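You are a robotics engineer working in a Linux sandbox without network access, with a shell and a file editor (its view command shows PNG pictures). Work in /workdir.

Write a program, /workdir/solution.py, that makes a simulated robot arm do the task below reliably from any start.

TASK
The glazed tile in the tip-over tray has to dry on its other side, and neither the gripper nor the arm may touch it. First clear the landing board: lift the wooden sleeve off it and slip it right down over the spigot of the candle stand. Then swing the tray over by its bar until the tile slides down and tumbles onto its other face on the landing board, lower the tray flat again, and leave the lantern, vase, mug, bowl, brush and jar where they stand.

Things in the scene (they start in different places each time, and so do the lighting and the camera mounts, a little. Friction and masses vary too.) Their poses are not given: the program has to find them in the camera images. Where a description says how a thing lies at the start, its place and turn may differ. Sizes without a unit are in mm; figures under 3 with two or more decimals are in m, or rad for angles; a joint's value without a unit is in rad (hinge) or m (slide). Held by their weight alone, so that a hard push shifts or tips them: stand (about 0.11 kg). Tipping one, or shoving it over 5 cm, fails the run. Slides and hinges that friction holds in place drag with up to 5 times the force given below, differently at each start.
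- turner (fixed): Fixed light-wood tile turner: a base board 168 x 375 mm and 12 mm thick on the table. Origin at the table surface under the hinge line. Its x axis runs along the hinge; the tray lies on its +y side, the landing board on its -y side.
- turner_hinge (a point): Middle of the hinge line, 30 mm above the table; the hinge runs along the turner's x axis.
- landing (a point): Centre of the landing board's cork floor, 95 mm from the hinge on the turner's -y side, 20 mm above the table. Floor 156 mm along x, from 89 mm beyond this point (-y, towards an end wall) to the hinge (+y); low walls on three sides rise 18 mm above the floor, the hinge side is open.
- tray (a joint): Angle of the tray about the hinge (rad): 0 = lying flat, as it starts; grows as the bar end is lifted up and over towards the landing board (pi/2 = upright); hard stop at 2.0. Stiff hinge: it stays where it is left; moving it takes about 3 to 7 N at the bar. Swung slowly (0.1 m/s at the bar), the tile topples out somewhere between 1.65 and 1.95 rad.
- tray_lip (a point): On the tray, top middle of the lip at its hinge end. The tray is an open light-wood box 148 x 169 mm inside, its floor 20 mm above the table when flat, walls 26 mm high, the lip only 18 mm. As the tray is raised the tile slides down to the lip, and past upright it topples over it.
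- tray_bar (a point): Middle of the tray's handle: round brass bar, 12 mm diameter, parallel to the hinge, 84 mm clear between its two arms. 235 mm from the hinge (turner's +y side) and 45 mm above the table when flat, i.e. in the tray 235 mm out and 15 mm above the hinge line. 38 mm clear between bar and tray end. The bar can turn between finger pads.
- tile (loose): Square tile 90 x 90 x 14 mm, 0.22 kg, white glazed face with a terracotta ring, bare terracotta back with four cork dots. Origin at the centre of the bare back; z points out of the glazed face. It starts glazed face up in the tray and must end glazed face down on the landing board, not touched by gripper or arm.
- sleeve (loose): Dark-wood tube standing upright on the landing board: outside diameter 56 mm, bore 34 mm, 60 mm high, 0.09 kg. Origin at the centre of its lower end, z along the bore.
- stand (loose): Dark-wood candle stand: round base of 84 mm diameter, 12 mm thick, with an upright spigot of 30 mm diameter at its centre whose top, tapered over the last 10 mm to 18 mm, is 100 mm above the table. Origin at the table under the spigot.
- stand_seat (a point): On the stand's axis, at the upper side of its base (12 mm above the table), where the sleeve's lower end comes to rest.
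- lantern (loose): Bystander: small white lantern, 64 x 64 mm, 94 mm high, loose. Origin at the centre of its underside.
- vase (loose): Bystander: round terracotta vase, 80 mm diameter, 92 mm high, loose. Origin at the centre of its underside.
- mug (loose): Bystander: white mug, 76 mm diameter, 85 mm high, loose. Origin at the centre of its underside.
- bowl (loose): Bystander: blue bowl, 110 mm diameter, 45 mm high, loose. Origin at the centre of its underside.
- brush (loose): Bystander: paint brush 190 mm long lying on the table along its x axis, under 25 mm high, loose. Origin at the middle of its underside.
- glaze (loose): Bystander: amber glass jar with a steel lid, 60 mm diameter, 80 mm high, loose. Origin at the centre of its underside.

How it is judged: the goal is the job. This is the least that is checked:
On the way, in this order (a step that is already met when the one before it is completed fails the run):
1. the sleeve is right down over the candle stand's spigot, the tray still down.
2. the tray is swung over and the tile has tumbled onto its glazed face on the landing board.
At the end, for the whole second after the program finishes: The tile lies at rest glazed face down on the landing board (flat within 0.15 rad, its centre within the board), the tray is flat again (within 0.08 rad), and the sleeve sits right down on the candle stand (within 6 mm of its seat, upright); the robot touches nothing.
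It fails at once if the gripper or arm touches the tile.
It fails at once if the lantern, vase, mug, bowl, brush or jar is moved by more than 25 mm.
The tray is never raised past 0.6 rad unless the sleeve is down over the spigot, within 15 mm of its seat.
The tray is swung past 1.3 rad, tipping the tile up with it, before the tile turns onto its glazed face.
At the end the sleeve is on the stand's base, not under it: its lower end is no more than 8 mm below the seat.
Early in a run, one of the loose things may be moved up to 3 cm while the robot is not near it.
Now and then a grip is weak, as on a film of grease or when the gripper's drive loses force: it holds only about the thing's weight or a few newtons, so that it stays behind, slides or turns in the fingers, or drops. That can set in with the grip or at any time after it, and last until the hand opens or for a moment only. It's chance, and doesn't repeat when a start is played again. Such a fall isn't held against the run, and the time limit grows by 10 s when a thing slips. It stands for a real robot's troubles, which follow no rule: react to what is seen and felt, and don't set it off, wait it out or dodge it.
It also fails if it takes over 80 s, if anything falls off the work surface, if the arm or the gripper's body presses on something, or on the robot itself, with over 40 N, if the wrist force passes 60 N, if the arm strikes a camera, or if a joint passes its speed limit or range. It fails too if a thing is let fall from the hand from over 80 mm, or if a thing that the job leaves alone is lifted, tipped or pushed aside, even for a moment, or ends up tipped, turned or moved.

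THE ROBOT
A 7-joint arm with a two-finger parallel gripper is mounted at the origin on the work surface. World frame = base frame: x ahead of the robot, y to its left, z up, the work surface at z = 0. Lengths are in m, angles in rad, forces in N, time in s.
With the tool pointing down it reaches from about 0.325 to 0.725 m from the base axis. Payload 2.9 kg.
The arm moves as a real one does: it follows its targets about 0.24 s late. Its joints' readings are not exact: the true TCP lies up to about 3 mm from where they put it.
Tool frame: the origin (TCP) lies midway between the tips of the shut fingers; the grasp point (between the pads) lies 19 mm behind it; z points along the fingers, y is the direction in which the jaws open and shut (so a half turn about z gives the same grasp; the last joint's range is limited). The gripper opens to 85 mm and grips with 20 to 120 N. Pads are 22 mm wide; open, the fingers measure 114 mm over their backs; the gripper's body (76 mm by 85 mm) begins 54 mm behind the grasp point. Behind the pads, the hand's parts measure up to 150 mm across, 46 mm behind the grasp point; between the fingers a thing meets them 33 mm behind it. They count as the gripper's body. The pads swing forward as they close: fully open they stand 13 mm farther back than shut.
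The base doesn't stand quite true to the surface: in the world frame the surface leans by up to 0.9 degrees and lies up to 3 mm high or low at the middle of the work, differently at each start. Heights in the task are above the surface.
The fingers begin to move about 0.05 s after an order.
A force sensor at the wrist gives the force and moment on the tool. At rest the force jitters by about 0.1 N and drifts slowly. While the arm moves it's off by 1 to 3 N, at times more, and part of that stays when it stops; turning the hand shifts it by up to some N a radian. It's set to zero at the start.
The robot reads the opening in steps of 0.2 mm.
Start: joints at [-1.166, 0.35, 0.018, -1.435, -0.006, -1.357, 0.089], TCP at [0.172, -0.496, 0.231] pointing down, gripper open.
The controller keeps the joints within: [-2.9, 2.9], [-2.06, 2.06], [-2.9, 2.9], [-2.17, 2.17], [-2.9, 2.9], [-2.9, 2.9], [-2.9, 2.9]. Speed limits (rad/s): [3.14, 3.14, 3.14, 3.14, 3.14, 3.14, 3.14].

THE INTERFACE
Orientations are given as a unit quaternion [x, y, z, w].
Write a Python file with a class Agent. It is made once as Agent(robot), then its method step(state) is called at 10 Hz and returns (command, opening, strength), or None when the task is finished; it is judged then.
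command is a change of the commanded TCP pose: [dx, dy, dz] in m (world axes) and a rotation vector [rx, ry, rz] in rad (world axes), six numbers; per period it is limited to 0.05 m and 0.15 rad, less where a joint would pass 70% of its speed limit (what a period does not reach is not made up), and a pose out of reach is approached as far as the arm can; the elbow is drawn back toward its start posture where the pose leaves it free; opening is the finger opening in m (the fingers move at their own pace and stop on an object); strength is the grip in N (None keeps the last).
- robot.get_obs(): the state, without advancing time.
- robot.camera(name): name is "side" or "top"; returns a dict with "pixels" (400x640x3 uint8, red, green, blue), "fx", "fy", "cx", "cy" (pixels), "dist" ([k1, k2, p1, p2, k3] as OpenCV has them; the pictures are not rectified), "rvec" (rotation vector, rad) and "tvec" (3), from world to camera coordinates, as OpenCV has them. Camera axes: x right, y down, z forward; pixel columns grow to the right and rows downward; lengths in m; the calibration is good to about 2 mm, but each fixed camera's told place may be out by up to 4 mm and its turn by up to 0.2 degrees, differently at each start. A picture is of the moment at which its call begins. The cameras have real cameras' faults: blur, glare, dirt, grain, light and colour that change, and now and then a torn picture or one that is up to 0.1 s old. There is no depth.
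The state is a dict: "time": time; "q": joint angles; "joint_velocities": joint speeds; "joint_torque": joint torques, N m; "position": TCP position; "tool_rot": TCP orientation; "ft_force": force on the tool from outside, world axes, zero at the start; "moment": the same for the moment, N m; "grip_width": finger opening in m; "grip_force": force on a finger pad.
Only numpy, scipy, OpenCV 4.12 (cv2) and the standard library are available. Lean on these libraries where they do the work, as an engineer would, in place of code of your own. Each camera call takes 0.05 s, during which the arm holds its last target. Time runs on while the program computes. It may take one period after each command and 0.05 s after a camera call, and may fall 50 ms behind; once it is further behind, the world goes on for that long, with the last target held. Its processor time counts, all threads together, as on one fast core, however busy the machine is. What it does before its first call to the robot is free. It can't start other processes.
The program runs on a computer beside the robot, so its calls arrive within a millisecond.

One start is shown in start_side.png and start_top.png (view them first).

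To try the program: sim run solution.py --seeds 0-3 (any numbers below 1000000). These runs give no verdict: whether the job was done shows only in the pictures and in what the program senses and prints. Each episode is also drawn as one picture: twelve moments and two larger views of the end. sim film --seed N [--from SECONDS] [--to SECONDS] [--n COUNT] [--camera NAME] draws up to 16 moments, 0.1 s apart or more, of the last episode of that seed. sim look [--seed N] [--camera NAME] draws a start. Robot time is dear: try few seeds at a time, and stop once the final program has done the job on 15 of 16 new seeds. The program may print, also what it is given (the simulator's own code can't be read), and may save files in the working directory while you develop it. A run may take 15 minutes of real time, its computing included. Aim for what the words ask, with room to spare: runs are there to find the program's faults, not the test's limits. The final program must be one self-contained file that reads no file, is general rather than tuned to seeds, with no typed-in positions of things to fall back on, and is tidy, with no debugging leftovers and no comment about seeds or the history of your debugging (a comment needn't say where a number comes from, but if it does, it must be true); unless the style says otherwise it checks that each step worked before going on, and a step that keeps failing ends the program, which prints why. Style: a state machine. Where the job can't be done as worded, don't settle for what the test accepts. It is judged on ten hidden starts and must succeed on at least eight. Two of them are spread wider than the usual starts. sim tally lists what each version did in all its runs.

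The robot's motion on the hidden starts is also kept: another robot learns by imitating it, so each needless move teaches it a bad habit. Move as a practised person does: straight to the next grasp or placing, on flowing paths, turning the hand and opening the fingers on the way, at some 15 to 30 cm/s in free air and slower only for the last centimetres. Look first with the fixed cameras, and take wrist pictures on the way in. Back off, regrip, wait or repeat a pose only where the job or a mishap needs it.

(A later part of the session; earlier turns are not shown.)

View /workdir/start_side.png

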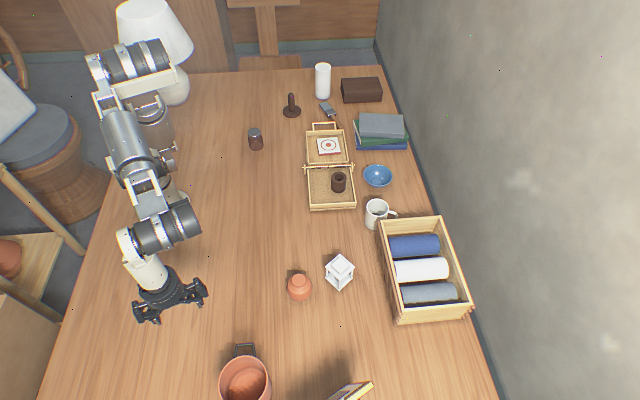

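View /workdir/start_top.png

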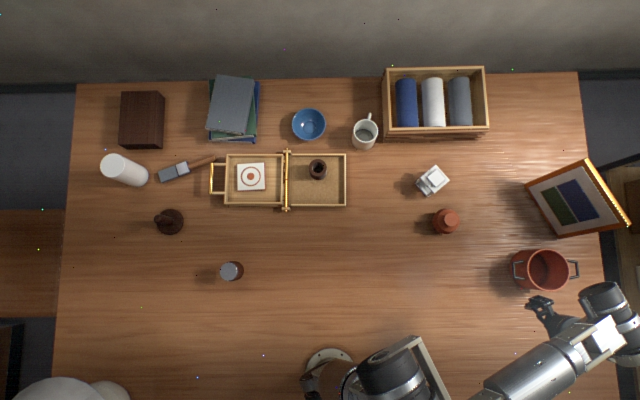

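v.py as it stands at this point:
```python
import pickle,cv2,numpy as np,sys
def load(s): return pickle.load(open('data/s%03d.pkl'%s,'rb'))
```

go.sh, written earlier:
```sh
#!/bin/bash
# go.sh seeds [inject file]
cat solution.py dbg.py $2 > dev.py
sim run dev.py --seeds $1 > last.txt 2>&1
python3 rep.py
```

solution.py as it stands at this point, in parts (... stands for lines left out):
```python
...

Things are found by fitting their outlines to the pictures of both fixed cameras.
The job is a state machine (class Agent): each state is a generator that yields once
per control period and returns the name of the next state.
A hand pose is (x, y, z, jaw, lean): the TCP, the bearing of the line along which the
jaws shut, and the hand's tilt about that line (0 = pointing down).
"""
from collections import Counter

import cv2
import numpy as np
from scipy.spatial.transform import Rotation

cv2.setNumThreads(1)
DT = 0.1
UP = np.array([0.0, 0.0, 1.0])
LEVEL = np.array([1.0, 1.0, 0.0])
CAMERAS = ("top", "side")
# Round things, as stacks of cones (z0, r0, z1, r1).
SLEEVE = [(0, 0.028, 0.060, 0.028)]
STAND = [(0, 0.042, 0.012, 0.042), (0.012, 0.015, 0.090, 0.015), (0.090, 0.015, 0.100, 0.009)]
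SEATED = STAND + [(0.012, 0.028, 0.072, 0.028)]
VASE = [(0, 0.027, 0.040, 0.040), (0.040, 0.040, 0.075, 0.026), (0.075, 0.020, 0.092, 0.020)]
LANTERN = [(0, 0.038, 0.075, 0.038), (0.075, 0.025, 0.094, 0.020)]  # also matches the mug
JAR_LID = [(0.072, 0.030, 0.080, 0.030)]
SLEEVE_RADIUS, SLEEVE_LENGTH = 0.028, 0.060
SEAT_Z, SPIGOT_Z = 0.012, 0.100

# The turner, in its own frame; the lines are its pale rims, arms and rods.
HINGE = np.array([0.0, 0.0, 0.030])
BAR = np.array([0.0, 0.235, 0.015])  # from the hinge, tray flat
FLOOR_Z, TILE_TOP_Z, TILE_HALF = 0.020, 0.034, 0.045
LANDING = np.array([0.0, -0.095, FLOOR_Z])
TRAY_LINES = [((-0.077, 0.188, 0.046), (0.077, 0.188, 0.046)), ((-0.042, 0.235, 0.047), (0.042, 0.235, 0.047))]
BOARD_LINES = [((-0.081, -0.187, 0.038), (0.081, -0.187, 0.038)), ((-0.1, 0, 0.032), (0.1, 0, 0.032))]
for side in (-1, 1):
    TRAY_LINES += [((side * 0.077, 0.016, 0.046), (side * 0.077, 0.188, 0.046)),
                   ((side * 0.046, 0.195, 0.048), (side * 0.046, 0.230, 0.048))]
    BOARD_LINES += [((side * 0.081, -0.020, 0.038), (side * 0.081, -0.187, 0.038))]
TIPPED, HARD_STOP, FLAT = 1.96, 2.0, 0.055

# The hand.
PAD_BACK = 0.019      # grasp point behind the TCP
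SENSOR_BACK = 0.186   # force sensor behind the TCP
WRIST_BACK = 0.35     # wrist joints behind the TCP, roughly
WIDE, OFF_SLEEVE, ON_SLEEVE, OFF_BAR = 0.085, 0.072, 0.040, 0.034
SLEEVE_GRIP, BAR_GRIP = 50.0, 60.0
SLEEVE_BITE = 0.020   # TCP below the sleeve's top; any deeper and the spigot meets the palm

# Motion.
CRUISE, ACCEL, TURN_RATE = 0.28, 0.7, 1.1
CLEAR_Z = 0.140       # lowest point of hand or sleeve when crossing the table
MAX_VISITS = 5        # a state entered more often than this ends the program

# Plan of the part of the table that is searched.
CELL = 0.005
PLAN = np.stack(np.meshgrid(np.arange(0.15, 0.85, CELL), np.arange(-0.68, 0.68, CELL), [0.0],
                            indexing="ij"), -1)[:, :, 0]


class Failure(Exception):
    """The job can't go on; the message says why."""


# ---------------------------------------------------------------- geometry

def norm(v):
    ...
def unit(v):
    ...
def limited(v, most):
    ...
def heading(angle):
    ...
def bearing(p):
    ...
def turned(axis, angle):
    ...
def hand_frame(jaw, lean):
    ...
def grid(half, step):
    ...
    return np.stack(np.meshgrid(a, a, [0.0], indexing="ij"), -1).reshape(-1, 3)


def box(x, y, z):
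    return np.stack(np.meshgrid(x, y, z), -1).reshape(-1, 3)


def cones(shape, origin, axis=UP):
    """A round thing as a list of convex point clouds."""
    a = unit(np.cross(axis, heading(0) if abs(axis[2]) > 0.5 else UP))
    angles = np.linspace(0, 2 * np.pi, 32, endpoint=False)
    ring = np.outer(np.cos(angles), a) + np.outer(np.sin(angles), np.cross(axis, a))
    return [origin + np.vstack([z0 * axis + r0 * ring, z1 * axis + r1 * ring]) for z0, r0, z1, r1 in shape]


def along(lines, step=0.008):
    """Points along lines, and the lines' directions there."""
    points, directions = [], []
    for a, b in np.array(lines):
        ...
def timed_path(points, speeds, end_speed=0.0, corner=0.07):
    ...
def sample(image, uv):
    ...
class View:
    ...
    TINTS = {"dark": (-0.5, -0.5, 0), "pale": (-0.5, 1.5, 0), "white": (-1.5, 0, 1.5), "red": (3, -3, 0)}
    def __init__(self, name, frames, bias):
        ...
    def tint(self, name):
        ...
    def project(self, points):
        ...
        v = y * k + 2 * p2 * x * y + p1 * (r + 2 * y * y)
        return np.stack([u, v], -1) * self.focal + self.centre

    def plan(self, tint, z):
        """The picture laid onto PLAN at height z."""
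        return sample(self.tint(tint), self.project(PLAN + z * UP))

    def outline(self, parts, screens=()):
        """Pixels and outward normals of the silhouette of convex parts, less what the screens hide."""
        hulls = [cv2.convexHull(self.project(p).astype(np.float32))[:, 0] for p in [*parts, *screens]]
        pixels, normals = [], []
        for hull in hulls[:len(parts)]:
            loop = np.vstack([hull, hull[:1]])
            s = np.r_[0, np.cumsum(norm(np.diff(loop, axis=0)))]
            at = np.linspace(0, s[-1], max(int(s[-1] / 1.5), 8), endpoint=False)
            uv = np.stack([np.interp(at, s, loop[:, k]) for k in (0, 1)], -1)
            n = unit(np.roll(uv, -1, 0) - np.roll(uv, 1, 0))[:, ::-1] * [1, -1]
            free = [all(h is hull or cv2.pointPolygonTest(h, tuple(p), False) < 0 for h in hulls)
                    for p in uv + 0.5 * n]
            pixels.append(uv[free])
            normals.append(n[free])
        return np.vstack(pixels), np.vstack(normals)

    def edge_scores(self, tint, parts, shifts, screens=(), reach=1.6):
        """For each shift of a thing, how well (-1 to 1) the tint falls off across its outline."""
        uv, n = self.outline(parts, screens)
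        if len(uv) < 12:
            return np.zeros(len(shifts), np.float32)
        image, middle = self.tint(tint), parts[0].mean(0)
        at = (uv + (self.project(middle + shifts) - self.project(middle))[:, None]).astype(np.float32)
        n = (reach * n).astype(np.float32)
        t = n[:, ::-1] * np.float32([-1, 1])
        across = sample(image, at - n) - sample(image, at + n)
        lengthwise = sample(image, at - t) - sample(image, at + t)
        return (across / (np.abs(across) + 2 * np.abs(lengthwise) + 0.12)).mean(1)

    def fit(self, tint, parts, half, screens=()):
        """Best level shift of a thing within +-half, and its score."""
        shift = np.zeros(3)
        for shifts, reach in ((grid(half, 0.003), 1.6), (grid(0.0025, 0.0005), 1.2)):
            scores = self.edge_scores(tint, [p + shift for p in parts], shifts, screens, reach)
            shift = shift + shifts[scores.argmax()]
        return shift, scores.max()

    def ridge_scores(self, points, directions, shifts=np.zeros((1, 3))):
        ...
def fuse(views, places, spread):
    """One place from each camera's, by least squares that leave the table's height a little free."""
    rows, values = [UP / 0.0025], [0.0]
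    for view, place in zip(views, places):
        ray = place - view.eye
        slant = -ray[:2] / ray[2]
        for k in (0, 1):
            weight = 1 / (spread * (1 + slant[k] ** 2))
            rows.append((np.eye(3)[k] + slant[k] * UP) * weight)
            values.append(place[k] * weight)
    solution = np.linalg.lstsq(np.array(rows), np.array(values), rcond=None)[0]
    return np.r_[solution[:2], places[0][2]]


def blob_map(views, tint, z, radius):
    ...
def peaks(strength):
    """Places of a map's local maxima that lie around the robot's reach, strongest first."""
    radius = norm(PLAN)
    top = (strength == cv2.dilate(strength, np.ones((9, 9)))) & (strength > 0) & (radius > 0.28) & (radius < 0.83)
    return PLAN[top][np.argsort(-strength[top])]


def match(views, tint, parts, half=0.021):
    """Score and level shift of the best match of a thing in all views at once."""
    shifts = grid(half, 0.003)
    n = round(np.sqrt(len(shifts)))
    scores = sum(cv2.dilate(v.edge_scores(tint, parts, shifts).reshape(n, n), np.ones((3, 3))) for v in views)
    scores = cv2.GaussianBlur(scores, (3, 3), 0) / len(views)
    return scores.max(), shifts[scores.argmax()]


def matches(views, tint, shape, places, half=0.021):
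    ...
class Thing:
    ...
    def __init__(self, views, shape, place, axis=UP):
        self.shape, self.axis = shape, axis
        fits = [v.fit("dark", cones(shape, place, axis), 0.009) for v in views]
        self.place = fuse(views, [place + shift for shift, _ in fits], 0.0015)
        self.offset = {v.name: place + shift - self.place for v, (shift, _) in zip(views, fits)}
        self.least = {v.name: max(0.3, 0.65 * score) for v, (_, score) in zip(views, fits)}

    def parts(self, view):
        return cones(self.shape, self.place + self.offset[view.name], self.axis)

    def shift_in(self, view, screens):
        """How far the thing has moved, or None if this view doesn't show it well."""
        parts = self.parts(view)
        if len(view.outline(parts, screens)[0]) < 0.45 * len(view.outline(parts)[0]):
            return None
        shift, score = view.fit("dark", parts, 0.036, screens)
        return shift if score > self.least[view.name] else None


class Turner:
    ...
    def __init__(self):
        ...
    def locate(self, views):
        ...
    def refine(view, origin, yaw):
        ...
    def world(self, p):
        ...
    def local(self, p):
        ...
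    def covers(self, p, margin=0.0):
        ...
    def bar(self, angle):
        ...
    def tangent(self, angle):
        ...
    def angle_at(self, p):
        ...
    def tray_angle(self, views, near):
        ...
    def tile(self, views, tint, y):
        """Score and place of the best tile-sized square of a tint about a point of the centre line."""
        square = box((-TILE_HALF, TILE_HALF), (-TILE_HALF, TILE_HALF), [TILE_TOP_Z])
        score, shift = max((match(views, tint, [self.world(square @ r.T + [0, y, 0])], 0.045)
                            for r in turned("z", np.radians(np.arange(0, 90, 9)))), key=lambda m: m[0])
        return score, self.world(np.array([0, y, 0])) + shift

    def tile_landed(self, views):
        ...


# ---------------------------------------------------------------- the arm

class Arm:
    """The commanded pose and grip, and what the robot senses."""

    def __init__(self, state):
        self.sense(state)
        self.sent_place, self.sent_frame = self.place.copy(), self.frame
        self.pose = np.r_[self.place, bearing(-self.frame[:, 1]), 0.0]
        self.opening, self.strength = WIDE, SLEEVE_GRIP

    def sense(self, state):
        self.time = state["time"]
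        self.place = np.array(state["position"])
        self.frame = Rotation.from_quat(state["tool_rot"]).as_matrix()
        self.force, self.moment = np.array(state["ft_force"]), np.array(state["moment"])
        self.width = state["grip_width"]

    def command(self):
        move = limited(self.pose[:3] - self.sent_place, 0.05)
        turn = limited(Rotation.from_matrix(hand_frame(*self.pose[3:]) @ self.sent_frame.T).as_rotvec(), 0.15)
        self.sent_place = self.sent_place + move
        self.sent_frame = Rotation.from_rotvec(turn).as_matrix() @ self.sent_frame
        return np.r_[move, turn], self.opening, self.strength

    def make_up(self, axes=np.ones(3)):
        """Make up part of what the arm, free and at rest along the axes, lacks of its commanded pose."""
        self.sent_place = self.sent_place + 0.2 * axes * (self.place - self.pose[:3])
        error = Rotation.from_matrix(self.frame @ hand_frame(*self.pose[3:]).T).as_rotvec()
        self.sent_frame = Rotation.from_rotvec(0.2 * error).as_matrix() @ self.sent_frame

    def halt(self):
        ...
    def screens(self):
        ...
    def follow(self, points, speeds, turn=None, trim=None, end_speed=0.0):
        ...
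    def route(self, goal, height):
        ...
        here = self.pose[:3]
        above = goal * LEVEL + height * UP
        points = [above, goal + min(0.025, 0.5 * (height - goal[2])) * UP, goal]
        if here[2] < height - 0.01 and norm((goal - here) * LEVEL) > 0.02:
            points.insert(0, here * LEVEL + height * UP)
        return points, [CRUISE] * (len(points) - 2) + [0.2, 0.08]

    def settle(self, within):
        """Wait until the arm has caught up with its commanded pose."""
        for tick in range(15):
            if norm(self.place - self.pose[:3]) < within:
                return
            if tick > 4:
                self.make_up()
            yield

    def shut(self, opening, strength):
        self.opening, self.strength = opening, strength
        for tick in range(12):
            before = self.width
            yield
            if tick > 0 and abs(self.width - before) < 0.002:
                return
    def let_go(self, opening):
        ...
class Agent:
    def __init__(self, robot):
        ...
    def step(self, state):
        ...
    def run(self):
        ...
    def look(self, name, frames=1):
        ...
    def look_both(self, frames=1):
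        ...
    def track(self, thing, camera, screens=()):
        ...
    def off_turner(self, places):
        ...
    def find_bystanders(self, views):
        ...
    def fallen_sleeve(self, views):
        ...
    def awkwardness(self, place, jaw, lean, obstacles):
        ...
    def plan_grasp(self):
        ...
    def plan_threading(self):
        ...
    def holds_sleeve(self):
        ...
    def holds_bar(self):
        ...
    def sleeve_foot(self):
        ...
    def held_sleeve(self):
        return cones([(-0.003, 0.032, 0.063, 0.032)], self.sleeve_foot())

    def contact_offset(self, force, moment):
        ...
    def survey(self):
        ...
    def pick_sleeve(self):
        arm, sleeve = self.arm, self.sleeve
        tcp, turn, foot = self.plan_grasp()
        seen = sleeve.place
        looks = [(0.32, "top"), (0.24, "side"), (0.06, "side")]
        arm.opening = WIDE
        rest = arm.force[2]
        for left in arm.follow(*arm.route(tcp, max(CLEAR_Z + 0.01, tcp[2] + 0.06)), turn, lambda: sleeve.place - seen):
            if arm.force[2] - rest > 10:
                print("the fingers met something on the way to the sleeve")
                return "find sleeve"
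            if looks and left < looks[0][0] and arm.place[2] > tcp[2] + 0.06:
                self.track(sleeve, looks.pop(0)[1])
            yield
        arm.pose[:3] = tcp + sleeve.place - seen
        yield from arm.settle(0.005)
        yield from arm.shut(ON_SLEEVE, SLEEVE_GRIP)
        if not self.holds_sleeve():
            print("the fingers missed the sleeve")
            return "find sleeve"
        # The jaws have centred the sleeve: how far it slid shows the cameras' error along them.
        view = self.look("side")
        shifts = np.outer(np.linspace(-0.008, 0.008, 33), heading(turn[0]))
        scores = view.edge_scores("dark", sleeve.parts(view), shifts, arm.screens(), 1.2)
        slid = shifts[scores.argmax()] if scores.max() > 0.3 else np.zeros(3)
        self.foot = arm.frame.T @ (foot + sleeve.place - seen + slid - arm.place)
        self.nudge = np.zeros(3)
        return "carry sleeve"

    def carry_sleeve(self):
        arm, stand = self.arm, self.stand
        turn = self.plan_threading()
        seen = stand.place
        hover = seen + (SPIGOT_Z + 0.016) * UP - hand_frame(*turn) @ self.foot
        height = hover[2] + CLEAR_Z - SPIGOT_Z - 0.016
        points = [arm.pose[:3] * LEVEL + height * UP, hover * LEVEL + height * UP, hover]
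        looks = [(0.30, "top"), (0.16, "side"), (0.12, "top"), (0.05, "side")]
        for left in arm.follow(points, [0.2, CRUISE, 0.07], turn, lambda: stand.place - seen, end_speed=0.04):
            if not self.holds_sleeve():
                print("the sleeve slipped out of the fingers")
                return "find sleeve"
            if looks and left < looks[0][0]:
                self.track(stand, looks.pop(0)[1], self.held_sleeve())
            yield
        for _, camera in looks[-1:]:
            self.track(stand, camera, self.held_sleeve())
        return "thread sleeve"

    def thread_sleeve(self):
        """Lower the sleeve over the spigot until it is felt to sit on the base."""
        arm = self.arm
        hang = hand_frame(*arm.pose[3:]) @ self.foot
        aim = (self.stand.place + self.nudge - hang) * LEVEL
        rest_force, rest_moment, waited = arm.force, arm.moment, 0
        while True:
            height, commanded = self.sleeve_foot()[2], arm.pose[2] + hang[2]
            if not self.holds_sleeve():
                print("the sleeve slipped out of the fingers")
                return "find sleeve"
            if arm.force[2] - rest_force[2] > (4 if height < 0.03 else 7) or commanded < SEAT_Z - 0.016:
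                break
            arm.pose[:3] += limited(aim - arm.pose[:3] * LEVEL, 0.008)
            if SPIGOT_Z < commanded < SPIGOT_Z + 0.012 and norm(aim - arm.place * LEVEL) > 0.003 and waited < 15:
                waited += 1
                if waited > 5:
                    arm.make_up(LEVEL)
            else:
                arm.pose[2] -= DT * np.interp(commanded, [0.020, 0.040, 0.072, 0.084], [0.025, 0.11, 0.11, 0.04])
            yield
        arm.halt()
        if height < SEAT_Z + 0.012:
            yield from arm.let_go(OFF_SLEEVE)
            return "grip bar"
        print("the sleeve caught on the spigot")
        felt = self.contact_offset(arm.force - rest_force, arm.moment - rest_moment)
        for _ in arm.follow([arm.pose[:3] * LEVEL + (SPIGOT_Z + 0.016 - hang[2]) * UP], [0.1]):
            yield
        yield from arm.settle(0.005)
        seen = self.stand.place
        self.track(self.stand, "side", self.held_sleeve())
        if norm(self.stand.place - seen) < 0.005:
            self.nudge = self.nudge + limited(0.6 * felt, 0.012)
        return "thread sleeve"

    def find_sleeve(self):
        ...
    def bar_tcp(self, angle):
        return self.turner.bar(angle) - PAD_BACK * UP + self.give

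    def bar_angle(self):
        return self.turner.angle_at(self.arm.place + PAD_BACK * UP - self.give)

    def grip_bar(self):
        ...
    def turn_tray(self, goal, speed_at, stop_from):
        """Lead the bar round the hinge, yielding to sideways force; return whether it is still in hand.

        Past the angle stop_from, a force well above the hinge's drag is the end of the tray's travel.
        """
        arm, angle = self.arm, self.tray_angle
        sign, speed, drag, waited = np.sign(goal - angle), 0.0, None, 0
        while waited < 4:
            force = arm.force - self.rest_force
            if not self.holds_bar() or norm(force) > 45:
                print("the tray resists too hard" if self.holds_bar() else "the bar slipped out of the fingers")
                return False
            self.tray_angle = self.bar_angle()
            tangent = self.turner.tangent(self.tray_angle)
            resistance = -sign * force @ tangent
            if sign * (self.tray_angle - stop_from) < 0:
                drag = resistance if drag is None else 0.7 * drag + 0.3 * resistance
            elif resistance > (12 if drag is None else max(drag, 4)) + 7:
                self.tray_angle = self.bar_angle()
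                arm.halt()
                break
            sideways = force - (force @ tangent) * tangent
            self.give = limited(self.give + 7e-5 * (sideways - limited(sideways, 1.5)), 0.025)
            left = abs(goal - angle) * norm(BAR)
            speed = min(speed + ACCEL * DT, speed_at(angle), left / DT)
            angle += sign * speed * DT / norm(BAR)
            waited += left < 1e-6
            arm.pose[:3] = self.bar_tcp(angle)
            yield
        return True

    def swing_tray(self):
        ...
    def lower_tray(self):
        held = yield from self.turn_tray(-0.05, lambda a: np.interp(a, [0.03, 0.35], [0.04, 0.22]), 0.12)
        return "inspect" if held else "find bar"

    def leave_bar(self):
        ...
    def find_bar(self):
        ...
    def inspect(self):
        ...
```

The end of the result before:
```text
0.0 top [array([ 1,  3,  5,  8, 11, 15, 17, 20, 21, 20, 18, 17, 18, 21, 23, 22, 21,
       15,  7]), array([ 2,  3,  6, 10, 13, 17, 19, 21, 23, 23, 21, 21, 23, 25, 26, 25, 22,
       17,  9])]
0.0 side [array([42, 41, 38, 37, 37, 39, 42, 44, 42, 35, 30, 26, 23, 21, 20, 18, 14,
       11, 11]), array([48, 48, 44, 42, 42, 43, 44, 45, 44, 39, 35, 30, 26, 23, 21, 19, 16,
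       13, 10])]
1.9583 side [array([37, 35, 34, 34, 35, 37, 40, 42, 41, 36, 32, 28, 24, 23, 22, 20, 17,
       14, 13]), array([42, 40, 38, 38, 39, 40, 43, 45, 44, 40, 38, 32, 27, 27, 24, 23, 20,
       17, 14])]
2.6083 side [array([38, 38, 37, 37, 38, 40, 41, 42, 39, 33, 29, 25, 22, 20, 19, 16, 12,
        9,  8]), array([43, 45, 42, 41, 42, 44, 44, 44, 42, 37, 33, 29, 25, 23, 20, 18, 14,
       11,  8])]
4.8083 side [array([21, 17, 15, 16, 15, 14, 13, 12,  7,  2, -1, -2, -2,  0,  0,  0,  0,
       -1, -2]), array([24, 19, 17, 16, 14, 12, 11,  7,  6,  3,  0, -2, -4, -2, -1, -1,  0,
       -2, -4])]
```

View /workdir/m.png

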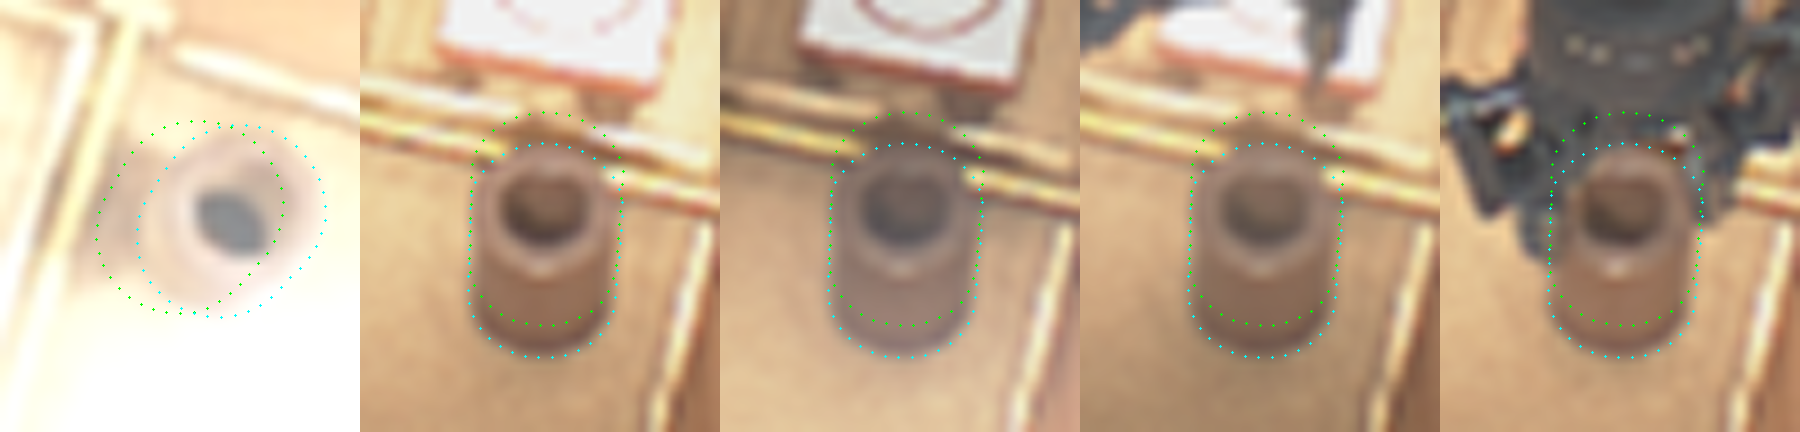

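```bash
cd /workdir; cat > ed.py <<'E'
s=open('solution.py').read()
def rep(a,b,n=1):
    global s
    assert s.count(a)==n,(s.count(a),a)
    s=s.replace(a,b)
E
cat > p1.py <<'E'
exec(open('ed.py').read())
rep('''def cones(shape, origin, axis=UP):
    """A round thing as a list of convex point clouds."""
    a = unit(np.cross(axis, heading(0) if abs(axis[2]) > 0.5 else UP))
    angles = np.linspace(0, 2 * np.pi, 32, endpoint=False)
    ring = np.outer(np.cos(angles), a) + np.outer(np.sin(angles), np.cross(axis, a))
    return [origin + np.vstack([z0 * axis + r0 * ring, z1 * axis + r1 * ring]) for z0, r0, z1, r1 in shape]
''','''def round_body(shape, origin, axis=UP):
    a = unit(np.cross(axis, heading(0) if abs(axis[2]) > 0.5 else UP))
    angles = np.linspace(0, 2 * np.pi, 32, endpoint=False)
    ring = np.outer(np.cos(angles), a) + np.outer(np.sin(angles), np.cross(axis, a))
    solids = [origin + np.vstack([z0 * axis + r0 * ring, z1 * axis + r1 * ring]) for z0, r0, z1, r1 in shape]
    ends = ((0, -axis), (SLEEVE_LENGTH, axis)) if shape is SLEEVE else ()
    return Body(solids, [(origin + z * axis + BORE_RADIUS * ring, out) for z, out in ends])
''')
rep("from collections import Counter","from collections import Counter, namedtuple")
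rep("SLEEVE_RADIUS, SLEEVE_LENGTH = 0.028, 0.060","SLEEVE_RADIUS, BORE_RADIUS, SLEEVE_LENGTH = 0.028, 0.017, 0.060")
rep('''class Failure(Exception):''','''# What is matched to a picture: convex point clouds, and (rim, outward normal) of each mouth of a bore.
Body = namedtuple("Body", "solids mouths")


class Failure(Exception):''')
a=s.index("    def outline("); b=s.index("    def edge_scores")
s=s[:a]+'''    def hull(self, points):
        return cv2.convexHull(self.project(points).astype(np.float32))[:, 0]

    def outline(self, body, screens=()):
        """Pixels and outward normals of a body's silhouette and mouths, less what the screens hide."""
        solids, screens = [self.hull(p) for p in body.solids], [self.hull(p) for p in screens]
        loops = [(hull, 1.5, screens + [h for h in solids if h is not hull]) for hull in solids]
        loops += [(self.hull(rim), 0.8, screens) for rim, out in body.mouths if unit(self.eye - rim[0]) @ out > 0.4]
        pixels, normals = [], []
        for hull, spacing, in_front in loops:
            loop = np.vstack([hull, hull[:1]])
            s = np.r_[0, np.cumsum(norm(np.diff(loop, axis=0)))]
            at = np.linspace(0, s[-1], max(int(s[-1] / spacing), 8), endpoint=False)
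            uv = np.stack([np.interp(at, s, loop[:, k]) for k in (0, 1)], -1)
            n = unit(np.roll(uv, -1, 0) - np.roll(uv, 1, 0))[:, ::-1] * [1, -1]
            free = [all(cv2.pointPolygonTest(h, tuple(p), False) < 0 for h in in_front) for p in uv + 0.5 * n]
            pixels.append(uv[free])
            normals.append(n[free])
        return np.vstack(pixels), np.vstack(normals)

'''+s[b:]
rep("def edge_scores(self, tint, parts,","def edge_scores(self, tint, body,")
rep("self.outline(parts, screens)\n","self.outline(body, screens)\n")
rep("parts[0].mean(0)","body.solids[0].mean(0)")
rep("def fit(self, tint, parts,","def fit(self, tint, body,")
rep("self.edge_scores(tint, [p + shift for p in parts], shifts, screens, reach)","self.edge_scores(tint, body, shift + shifts, screens, reach)")
rep("def match(views, tint, parts,","def match(views, tint, body,")
rep("v.edge_scores(tint, parts, shifts)","v.edge_scores(tint, body, shifts)")
rep("def parts(self, view)","def body(self, view)")
rep('''        parts = self.parts(view)
        if len(view.outline(parts, screens)[0]) < 0.45 * len(view.outline(parts)[0]):
            return None
        shift, score = view.fit("dark", parts,''','''        body = self.body(view)
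        if len(view.outline(body, screens)[0]) < 0.45 * len(view.outline(body)[0]):
            return None
        shift, score = view.fit("dark", body,''')
rep("sleeve.parts(view)","sleeve.body(view)")
rep("[self.world(square @ r.T + [0, y, 0])]","Body([self.world(square @ r.T + [0, y, 0])], [])")
rep("cones([(-0.003, 0.032, 0.063, 0.032)], self.sleeve_foot())","round_body([(-0.003, 0.032, 0.063, 0.032)], self.sleeve_foot()).solids")
s=s.replace("cones(S","round_body(S").replace("cones(s","round_body(s")
# settling
a=s.index("    def make_up("); b=s.index("    def halt")
s=s[:a]+s[b:]
a=s.index("    def settle("); b=s.index("    def shut")
s=s[:a]+'''    def settle(self, within):
        """Let the arm catch up with its commanded place, leading it on if joint friction holds it short."""
        goal = self.pose[:3].copy()
        for tick in range(15):
            if norm(goal - self.place) < within:
                return
            if tick > 1 and self.speed < 0.04:
                self.pose[:3] += limited(0.3 * (goal - self.place), 0.003)
            yield

'''+s[b:]
rep('''        self.width = state["grip_width"]
''','''        self.width = state["grip_width"]
''')
rep('''        self.time = state["time"]
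        self.place = np.array(state["position"])
''','''        self.speed = norm(state["position"] - self.place) / max(state["time"] - self.time, DT)
        self.time, self.place = state["time"], np.array(state["position"])
''')
rep('''    def __init__(self, state):
        self.sense(state)''','''    def __init__(self, state):
        self.time, self.place = state["time"], np.array(state["position"])
        self.sense(state)''')
rep('''        rest_force, rest_moment, waited = arm.force, arm.moment, 0
''','''        rest_force, rest_moment, lead, waited = arm.force, arm.moment, np.zeros(3), 0
''')
rep('''            if arm.force[2] - rest_force[2] > (4 if height < 0.03 else 7) or commanded < SEAT_Z - 0.016:
                break
            arm.pose[:3] += limited(aim - arm.pose[:3] * LEVEL, 0.008)
''','''            push = arm.force[2] - rest_force[2]
            if push > (3 if height < SEAT_Z + 0.012 else 7) or commanded < SEAT_Z - 0.022:
                break
            if push < 1.5:
                rest_force, rest_moment = 0.7 * rest_force + 0.3 * arm.force, 0.7 * rest_moment + 0.3 * arm.moment
            arm.pose[:3] += limited(aim + lead - arm.pose[:3] * LEVEL, 0.008)
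''')
rep('''                if waited > 5:
                    arm.make_up(LEVEL)
''','''                if waited > 3:
                    lead = lead + 0.25 * (aim - arm.place * LEVEL)
''')
rep('''        looks = [(0.30, "top"), (0.16, "side"), (0.12, "top"), (0.05, "side")]
''','''        looks, sighted = [(np.inf, "top"), (0.20, "side"), (0.07, "side")], False
''')
rep('''                self.track(stand, looks.pop(0)[1], self.held_sleeve())
            yield
        for _, camera in looks[-1:]:
            self.track(stand, camera, self.held_sleeve())
''','''                sighted = self.track(stand, looks.pop(0)[1], self.held_sleeve())
            yield
        for camera in ("side", "top"):
            sighted = sighted or self.track(stand, camera, self.held_sleeve())
''')
rep('''        return self.turner.bar(angle) - PAD_BACK * UP + self.give

    def bar_angle(self):
        return self.turner.angle_at(self.arm.place + PAD_BACK * UP - self.give)
''','''        return self.turner.bar(angle) - (BAR_BITE - BAR_ROLL * angle) * UP + self.give

    def bar_angle(self):
        return self.turner.angle_at(self.arm.place + (BAR_BITE - BAR_ROLL * self.tray_angle) * UP - self.give)
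''')
rep('''
# Motion.''','''BAR_BITE = 0.026      # TCP below the bar, tray flat
BAR_ROLL = 0.005      # the bar rolls this far towards the finger tips for each radian of the tray

# Motion.''')
rep("1.96, 2.0, 0.055","1.98, 2.0, 0.055")
rep("self.turn_tray(-0.05, lambda a: np.interp(a, [0.03, 0.35], [0.04, 0.22]), 0.12)","self.turn_tray(-0.07, lambda a: np.interp(a, [0.02, 0.35], [0.04, 0.22]), 0.1)")
rep('''max(drag, 4)) + 7:
                self.tray_angle = self.bar_angle()
''','''max(drag, 4)) + 5:
''')
open('solution.py','w').write(s)
E
python3 p1.py; cat > t5.py <<'E'
from v import *; from solution import *; import time
class R:
    def __init__(s,d): s.d=d; s.i=0
    def camera(s,n): s.i+=1; return s.d[n][s.i%3]
rows=[]
np.set_printoptions(precision=1,suppress=True)
for sd in range(24):
    d=load(sd); A=Agent(R(d)); A.arm=Arm(d['st']); t=time.time()
    r=list(A.survey()); t=time.time()-t; V=A.look_both(3)
    print(sd,len(r),*[ '%s %s'%((T.offset['side']-T.offset['top'])[:2]*1e3,['%.2f'%v.fit('dark',T.body(v),.003)[1] for v in V]) for T in (A.sleeve,A.stand)],[A.sleeve.shift_in(A.look(c),[]) is not None and np.round(norm(A.sleeve.shift_in(A.look(c),[]))*1e3,1).item() for c in CAMERAS],'jaw %.2f'%A.plan_grasp()[1][0],'%.2f'%t)
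    row=[]
    for T in (A.sleeve,A.stand):
      for v in V:
        u=v.project(T.place+.03*UP).astype(int)
        im=cv2.resize(cv2.getRectSubPix(d[v.name][0]['pixels'],(48,48),tuple(map(float,u)))[...,::-1],None,fx=3,fy=3,interpolation=cv2.INTER_CUBIC)
        for q in v.outline(T.body(v))[0][::2]: cv2.circle(im,tuple(((q-u+24)*3).astype(int)),0,(0,255,0),-1)
        row.append(im)
    rows.append(np.hstack(row))
cv2.imwrite('m.png',np.vstack([np.hstack(rows[i:i+3]) for i in range(0,24,3)]))
E
python3 t5.py
```

View /workdir/m.png

```text
0 0 [ 0.5 -0.5] ['0.63', '0.61'] [-0.5  0.5] ['0.50', '0.62'] [0.0, 0.0] jaw 0.65 0.88
1 0 [3. 2.] ['0.50', '0.60'] [ 0.  -2.5] ['0.58', '0.56'] [0.0, 0.5] jaw 0.20 0.69
2 0 [ 0.  -0.5] ['0.59', '0.54'] [ 0.5 -3.5] ['0.58', '0.56'] [0.7, 1.0] jaw 0.20 0.63
3 0 [-0.5 -2.5] ['0.54', '0.54'] [ 0.5 -2.5] ['0.52', '0.39'] [0.7, 0.0] jaw 0.80 0.63
4 0 [ 1.5 -2.5] ['0.56', '0.59'] [  0.5 -10.5] ['0.48', '0.38'] [0.5, 0.5] jaw 0.85 0.66
5 0 [ 1.  -3.5] ['0.67', '0.71'] [ 3.  -9.5] ['0.59', '0.56'] [0.0, 0.0] jaw 0.20 0.74
6 0 [0.5 0.5] ['0.60', '0.53'] [1.5 0. ] ['0.56', '0.63'] [0.5, 0.0] jaw 0.20 0.80
7 0 [ 0.5 -1. ] ['0.61', '0.58'] [ 1.5 -9. ] ['0.59', '0.49'] [0.0, 0.5] jaw 0.20 0.75
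8 0 [-2.  0.] ['0.71', '0.59'] [ 1.5 -2. ] ['0.62', '0.58'] [0.0, 0.7] jaw 0.20 0.96
9 0 [ 0.  -0.5] ['0.62', '0.63'] [ 0.  -3.5] ['0.47', '0.60'] [0.5, 0.5] jaw 0.20 0.96
10 0 [1. 1.] ['0.68', '0.57'] [-2.  6.] ['0.62', '0.63'] [0.5, 0.7] jaw 0.20 0.87
11 0 [ 0.5 -1.5] ['0.41', '0.52'] [ 1.  -5.5] ['0.42', '0.46'] [0.0, 0.5] jaw 0.20 0.88
12 0 [3.5 1.5] ['0.51', '0.60'] [-1.  -2.5] ['0.45', '0.50'] [0.5, 0.5] jaw 0.20 0.86
13 0 [0.5 0. ] ['0.56', '0.57'] [ 0.  -2.5] ['0.52', '0.62'] [0.0, 0.0] jaw 0.20 0.87
14 0 [ 0.5 -1. ] ['0.55', '0.57'] [2. 0.] ['0.47', '0.57'] [0.5, 0.0] jaw 0.20 0.87
15 0 [-1.   1.5] ['0.65', '0.37'] [1. 2.] ['0.70', '0.69'] [0.5, 1.5] jaw 0.20 0.88
16 0 [1.  0.5] ['0.62', '0.64'] [1. 0.] ['0.60', '0.61'] [0.0, 0.5] jaw 0.20 0.82
17 0 [ 1.5 -1. ] ['0.61', '0.58'] [-1.  4.] ['0.49', '0.55'] [0.0, 0.7] jaw 0.20 0.63
18 0 [ 1. -1.] ['0.45', '0.56'] [-0.5 -8.5] ['0.40', '0.58'] [0.0, 0.0] jaw 0.20 0.70
19 0 [ 1.  -2.5] ['0.58', '0.58'] [0.5 3. ] ['0.62', '0.67'] [0.7, 0.0] jaw 0.20 0.83
20 0 [-1.   0.5] ['0.66', '0.57'] [0.  1.5] ['0.56', '0.54'] [0.5, 0.0] jaw 0.20 0.90
21 0 [0.  0.5] ['0.76', '0.63'] [ 0.  -4.5] ['0.69', '0.67'] [0.0, 0.5] jaw 0.20 0.59
22 0 [ 1.  -0.5] ['0.61', '0.63'] [ 1. -3.] ['0.61', '0.64'] [0.5, 0.5] jaw 0.20 0.58
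23 0 [3. 2.] ['0.65', '0.65'] [3.  3.5] ['0.57', '0.58'] [0.0, 0.7] jaw 0.20 0.56
```

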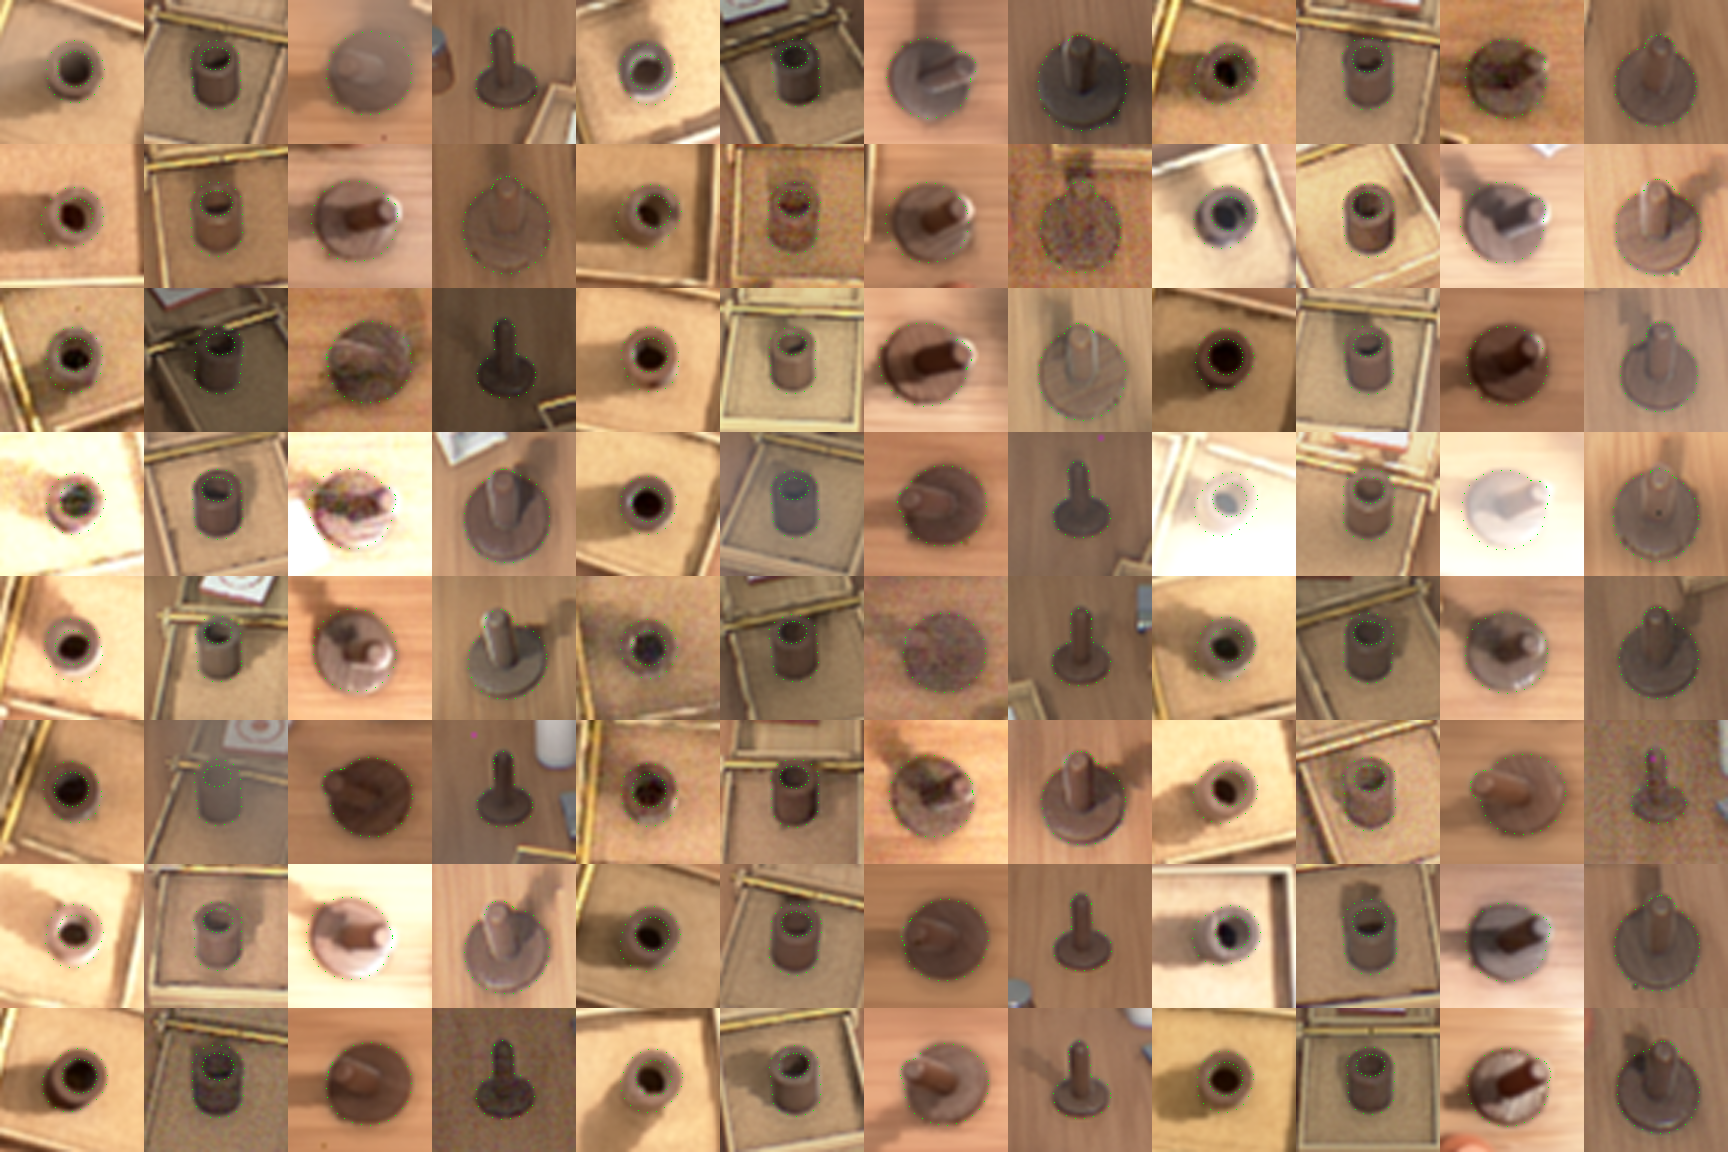

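```bash
cd /workdir; cat > p2.py <<'E'
exec(open('ed.py').read())
rep('''    solution = np.linalg.lstsq(np.array(rows), np.array(values), rcond=None)[0]
    return np.r_[solution[:2], places[0][2]]
''','''    return np.linalg.lstsq(np.array(rows), np.array(values), rcond=None)[0] + places[0][2] * UP
''')
rep("        aim = (self.stand.place + self.nudge - hang) * LEVEL\n","        aim, ground = (self.stand.place + self.nudge - hang) * LEVEL, self.stand.place[2]\n")
rep("self.sleeve_foot()[2], arm.pose[2] + hang[2]\n","self.sleeve_foot()[2] - ground, arm.pose[2] + hang[2] - ground\n")
rep("(SPIGOT_Z + 0.016 - hang[2]) * UP]","(ground + SPIGOT_Z + HOVER - hang[2]) * UP]")
rep("(SPIGOT_Z + 0.016) * UP","(SPIGOT_Z + HOVER) * UP")
rep("CLEAR_Z - SPIGOT_Z - 0.016","CLEAR_Z - SPIGOT_Z - HOVER")
rep("MAX_VISITS = 5 ","HOVER = 0.016         # sleeve above the spigot before it is lowered\nMAX_VISITS = 5 ")
open('solution.py','w').write(s)
E
python3 p2.py; ./go.sh 0,3,4,5,6,7,15,17
```

```text
seed 0: ran (27.13 s, 0.28 s of it while the program computed)
  peaks : {'wrist_N': 43.56, 'joint_speed': 0.35}
    0.0 s  survey | 0.0 s  pick sleeve | t1.9 track sleeve top [0. 0.] | t2.1 track sleeve side [ 0.  -0.5] | t2.8 track sleeve side [0.5 0. ] | 4.5 s  carry sleeve | t4.5 track stand top [  5.  -20.5] | t4.5 track stand top [  5. -20.] | t6.1 track stand side None | t6.6 track stand side [0.  0.5] | 7.0 s  thread sleeve | the sleeve caught on the spigot | t9.2 track stand side [1. 2.] | 9.2 s  thread sleeve | the sleeve caught on the spigot | t11.3 track stand side [ 0.5 -0.5] | 11.3 s  thread sleeve | 14.4 s  grip bar | 17.5 s  swing tray | tile red ['side'] 0.64 [ 10.  -69.2] | 21.4 s  lower tray | 24.8 s  inspect | tray seen 0.00 near 0.01 | tile red ['top'] 0.56 [  9.  -66.4] | 25.6 s  done
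    thread: end z 52.4 foot [-0.5 -0.6 39.5] jaw 0.65 stand [40.8 29.5] Fmax high [ 6.3  3.1 30.3] Fmax [ 6.3  3.1 30.3]
    swing tray give [-5.5 -1.8  0. ] [ -0.4  -4.9 -17.4] ang 1.92 Fmax 32    lower tray give [ -0.5  -4.8 -17.6] [-2.4  1.1 -2.5] ang 0.01 Fmax 46
seed 3: ran (22.73 s, 0.08 s of it while the program computed)
  peaks : {'wrist_N': 34.52, 'joint_speed': 0.31}
    0.0 s  survey | 0.0 s  pick sleeve | t1.3 track sleeve top [-0.5  0. ] | t1.6 track sleeve side [0.5 0. ] | t2.3 track sleeve side [0. 0.] | 3.9 s  carry sleeve | t3.9 track stand top [22.5 -7. ] | t3.9 track stand top [22.5 -7. ] | t5.2 track stand side [-1. -1.] | t5.6 track stand side [-1.5 -0.5] | 6.1 s  thread sleeve | 8.6 s  grip bar | 13.2 s  swing tray | tile red ['side'] 0.60 [-16.4 -67. ] | 17.1 s  lower tray | 20.3 s  inspect | tray seen 0.00 near -0.02 | tile red ['top'] 0.48 [-15.4 -49. ] | 21.2 s  done
    thread: end z 47.5 foot [ 0.5  1.1 39.9] jaw 0.80 stand [ 50.2 -41.1] Fmax high [1.2 1.  0.9] Fmax [ 1.2  1.  10.1]
    swing tray give [-6.4  0.7  0. ] [-0.9  3.8 -2.8] ang 1.95 Fmax 19    lower tray give [-0.7  3.9 -3. ] [-5.4  7.7  4.7] ang -0.01 Fmax 35
seed 4: ran (21.63 s, 0.13 s of it while the program computed)
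  peaks : {'wrist_N': 21.1, 'joint_speed': 0.21}
    0.0 s  survey | 0.0 s  pick sleeve | t1.4 track sleeve top [0.5 0. ] | t1.8 track sleeve side [-0.5  0.5] | t2.4 track sleeve side [0.5 0. ] | 4.1 s  carry sleeve | t4.1 track stand top [ 17.5 -11.5] | t4.1 track stand top [ 17.5 -11.5] | t4.3 track stand side [2. 4.] | t4.3 track stand side [1.5 2.5] | t5.4 track stand side [-0.5  1. ] | 5.8 s  thread sleeve | 8.2 s  grip bar | 12.0 s  swing tray | tile red ['side'] 0.54 [ -5.3 -68.4] | 15.9 s  lower tray | 19.2 s  inspect | tray seen 0.00 near -0.02 | tile red ['top'] 0.56 [ -5.8 -62.4] | 20.1 s  done
    thread: end z 48.7 foot [ 3.6  4.1 38.7] jaw 0.80 stand [ 54.4 -36.2] Fmax high [1.7 1.  0.8] Fmax [ 2.1  1.7 10.1]
    swing tray give [-1.1  5.   0. ] [5.3 8.8 8.7] ang 1.94 Fmax 18    lower tray give [5.4 8.8 8.6] [-2.2 11.9 12.2] ang -0.02 Fmax 21
seed 5: ran (24.37 s, 0.12 s of it while the program computed)
  peaks : {'wrist_N': 40.97, 'joint_speed': 0.39}
    0.0 s  survey | 0.0 s  pick sleeve | t1.4 track sleeve top [ 0.5 -0.5] | t1.7 track sleeve side [1.  1.5] | t2.3 track sleeve side [0. 0.] | 4.1 s  carry sleeve | t4.1 track stand top [-26.5  11.5] | t4.1 track stand top [-26.5  11.5] | t5.2 track stand side [1.  1.5] | t5.8 track stand side [0.5 1. ] | 6.1 s  thread sleeve | 9.8 s  grip bar | 14.8 s  swing tray | tile red ['side'] 0.43 [  3.4 -74.1] | 18.7 s  lower tray | 22.0 s  inspect | tray seen 0.01 near -0.01 | tile red ['top'] 0.31 [ 29.8 -60.3] | tile red ['side'] 0.37 [  4.5 -80.7] | 22.9 s  done
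    thread: end z 43.9 foot [ 0.2  1.1 38.9] jaw 0.20 stand [ 49.7 -39.6] Fmax high [1.3 1.  1.2] Fmax [1.3 1.  8.8]
    swing tray give [-6.5 -5.7 -0. ] [  9.8  -4.7 -11.5] ang 1.94 Fmax 25    lower tray give [  9.8  -4.7 -11.6] [1.9 0.4 1.7] ang -0.00 Fmax 43
seed 6: ran (23.49 s, 0.14 s of it while the program computed)
  peaks : {'wrist_N': 27.08, 'joint_speed': 0.36}
    0.0 s  survey | 0.0 s  pick sleeve | t2.0 track sleeve top [ 0.  -0.5] | t2.4 track sleeve side [0.5 1. ] | t3.0 track sleeve side [1. 1.] | 4.5 s  carry sleeve | t4.5 track stand top [24.5 -4. ] | t4.5 track stand top [24.5 -5.5] | t6.3 track stand side [-2.  -0.5] | t6.8 track stand side [-1.  -1.5] | 7.1 s  thread sleeve | 9.5 s  grip bar | 13.9 s  swing tray | tile red ['side'] 0.63 [  0.5 -66.5] | 17.8 s  lower tray | 21.1 s  inspect | tray seen 0.00 near -0.02 | tile red ['top'] 0.42 [  0.8 -47.6] | 22.0 s  done
    thread: end z 52.8 foot [-1.  -0.5 40.5] jaw 0.20 stand [46.1 36.8] Fmax high [0.9 0.9 0.9] Fmax [0.9 1.  4.8]
    swing tray give [-3.2  2.7  0. ] [0.8 5.9 3.4] ang 1.95 Fmax 16    lower tray give [0.9 5.9 3.4] [-5.   8.2  9. ] ang -0.01 Fmax 28
seed 7: ran (30.32 s, 0.23 s of it while the program computed)
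  peaks : {'wrist_N': 43.89, 'joint_speed': 0.26}
    0.0 s  survey | 0.0 s  pick sleeve | t2.0 track sleeve top [0. 0.] | t2.4 track sleeve side [0.  0.5] | t3.0 track sleeve side [-0.5 -1. ] | 4.8 s  carry sleeve | t4.8 track stand top [-13.5  -7.5] | t4.8 track stand top [-13.5  -7.5] | the sleeve slipped out of the fingers | 5.4 s  find sleeve | t6.4 track sleeve side [-10.5  -2. ] | t6.4 track sleeve side [-10.5  -2. ] | 6.4 s  pick sleeve | t6.4 track sleeve top None | t6.7 track sleeve side [0. 0.] | t6.8 track sleeve side [0.5 0. ] | 8.7 s  carry sleeve | t8.7 track stand top [0. 0.] | t10.7 track stand side [-0.5  0. ] | t11.1 track stand side [0. 0.] | 11.6 s  thread sleeve | 15.2 s  grip bar | 20.6 s  swing tray | tile red ['side'] 0.59 [-26.8 -66.5] | 24.5 s  lower tray | 27.9 s  inspect | tray seen 0.01 near 0.01 | tile red ['top'] 0.37 [-31.5 -58.3] | 28.8 s  done
    thread: end z 42.6 foot [ 0.   3.8 39.6] jaw 0.20 stand [ 43.5 -47.1] Fmax high [0.5 1.1 0.9] Fmax [1.9 1.1 9.8]
    swing tray give [-5.6 -0.1  0. ] [  1.5   1.1 -16.9] ang 1.95 Fmax 28    lower tray give [  1.4   1.2 -17.1] [-1.3  8.3 -3.7] ang 0.01 Fmax 45
seed 15: ran (22.17 s, 0.12 s of it while the program computed)
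  peaks : {'wrist_N': 32.07, 'joint_speed': 0.37}
    0.0 s  survey | 0.0 s  pick sleeve | t2.0 track sleeve top [-2.5 -1.5] | t2.3 track sleeve side [1. 0.] | t2.9 track sleeve side [0.5 2. ] | 4.3 s  carry sleeve | t4.3 track stand top [21.5 17. ] | t4.3 track stand top [21. 17.] | t6.1 track stand side None | t6.7 track stand side [-2.5 -0.5] | 7.0 s  thread sleeve | 9.2 s  grip bar | 12.7 s  swing tray | tile red ['side'] 0.59 [  1.  -69.4] | 16.6 s  lower tray | 19.8 s  inspect | tray seen 0.00 near -0.00 | tile red ['top'] 0.55 [  0.1 -66.5] | 20.7 s  done
    thread: end z 55.7 foot [-0.8  0.4 40.4] jaw 0.20 stand [54.3 51.1] Fmax high [1.8 1.  0.7] Fmax [1.8 1.  3.7]
    swing tray give [-2.9  3.3  0. ] [ 0.6  3.3 -7. ] ang 1.95 Fmax 18    lower tray give [ 0.6  3.3 -7.1] [-3.   6.4  1.5] ang 0.01 Fmax 33
seed 17: ran (23.91 s, 0.16 s of it while the program computed)
  peaks : {'wrist_N': 33.25, 'joint_speed': 0.4}
    0.0 s  survey | 0.0 s  pick sleeve | t1.5 track sleeve top [ 0.  -0.5] | t1.8 track sleeve side [0.  0.5] | t2.5 track sleeve side [0.  0.5] | 3.9 s  carry sleeve | t3.9 track stand top [  1. -18.] | t3.9 track stand top [  1. -18.] | t6.8 track stand side None | t7.3 track stand side [ 0.  -0.5] | 7.7 s  thread sleeve | 10.1 s  grip bar | 14.5 s  swing tray | tile red ['side'] 0.58 [  3.4 -68. ] | 18.4 s  lower tray | 21.5 s  inspect | tray seen 0.00 near 0.00 | tile red ['top'] 0.51 [  1.7 -49.1] | 22.4 s  done
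    thread: end z 55.1 foot [ 0.5  3.  39.7] jaw 0.20 stand [48.  51.6] Fmax high [1.1 1.1 0.9] Fmax [1.1 1.1 4.3]
    swing tray give [-5.8 -2.5  0. ] [ 0.4 -3.  -1. ] ang 1.94 Fmax 18    lower tray give [ 0.4 -3.  -1. ] [-4.7  0.   3.4] ang 0.01 Fmax 27
seed 0 drawn, picture: /workdir/pics/film_39_0.png
seed 3 drawn, picture: /workdir/pics/film_39_3.png
seed 4 drawn, picture: /workdir/pics/film_39_4.png
seed 5 drawn, picture: /workdir/pics/film_39_5.png
seed 6 drawn, picture: /workdir/pics/film_39_6.png
seed 7 drawn, picture: /workdir/pics/film_39_7.png
seed 15 drawn, picture: /workdir/pics/film_39_15.png
seed 17 drawn, picture: /workdir/pics/film_39_17.png
```

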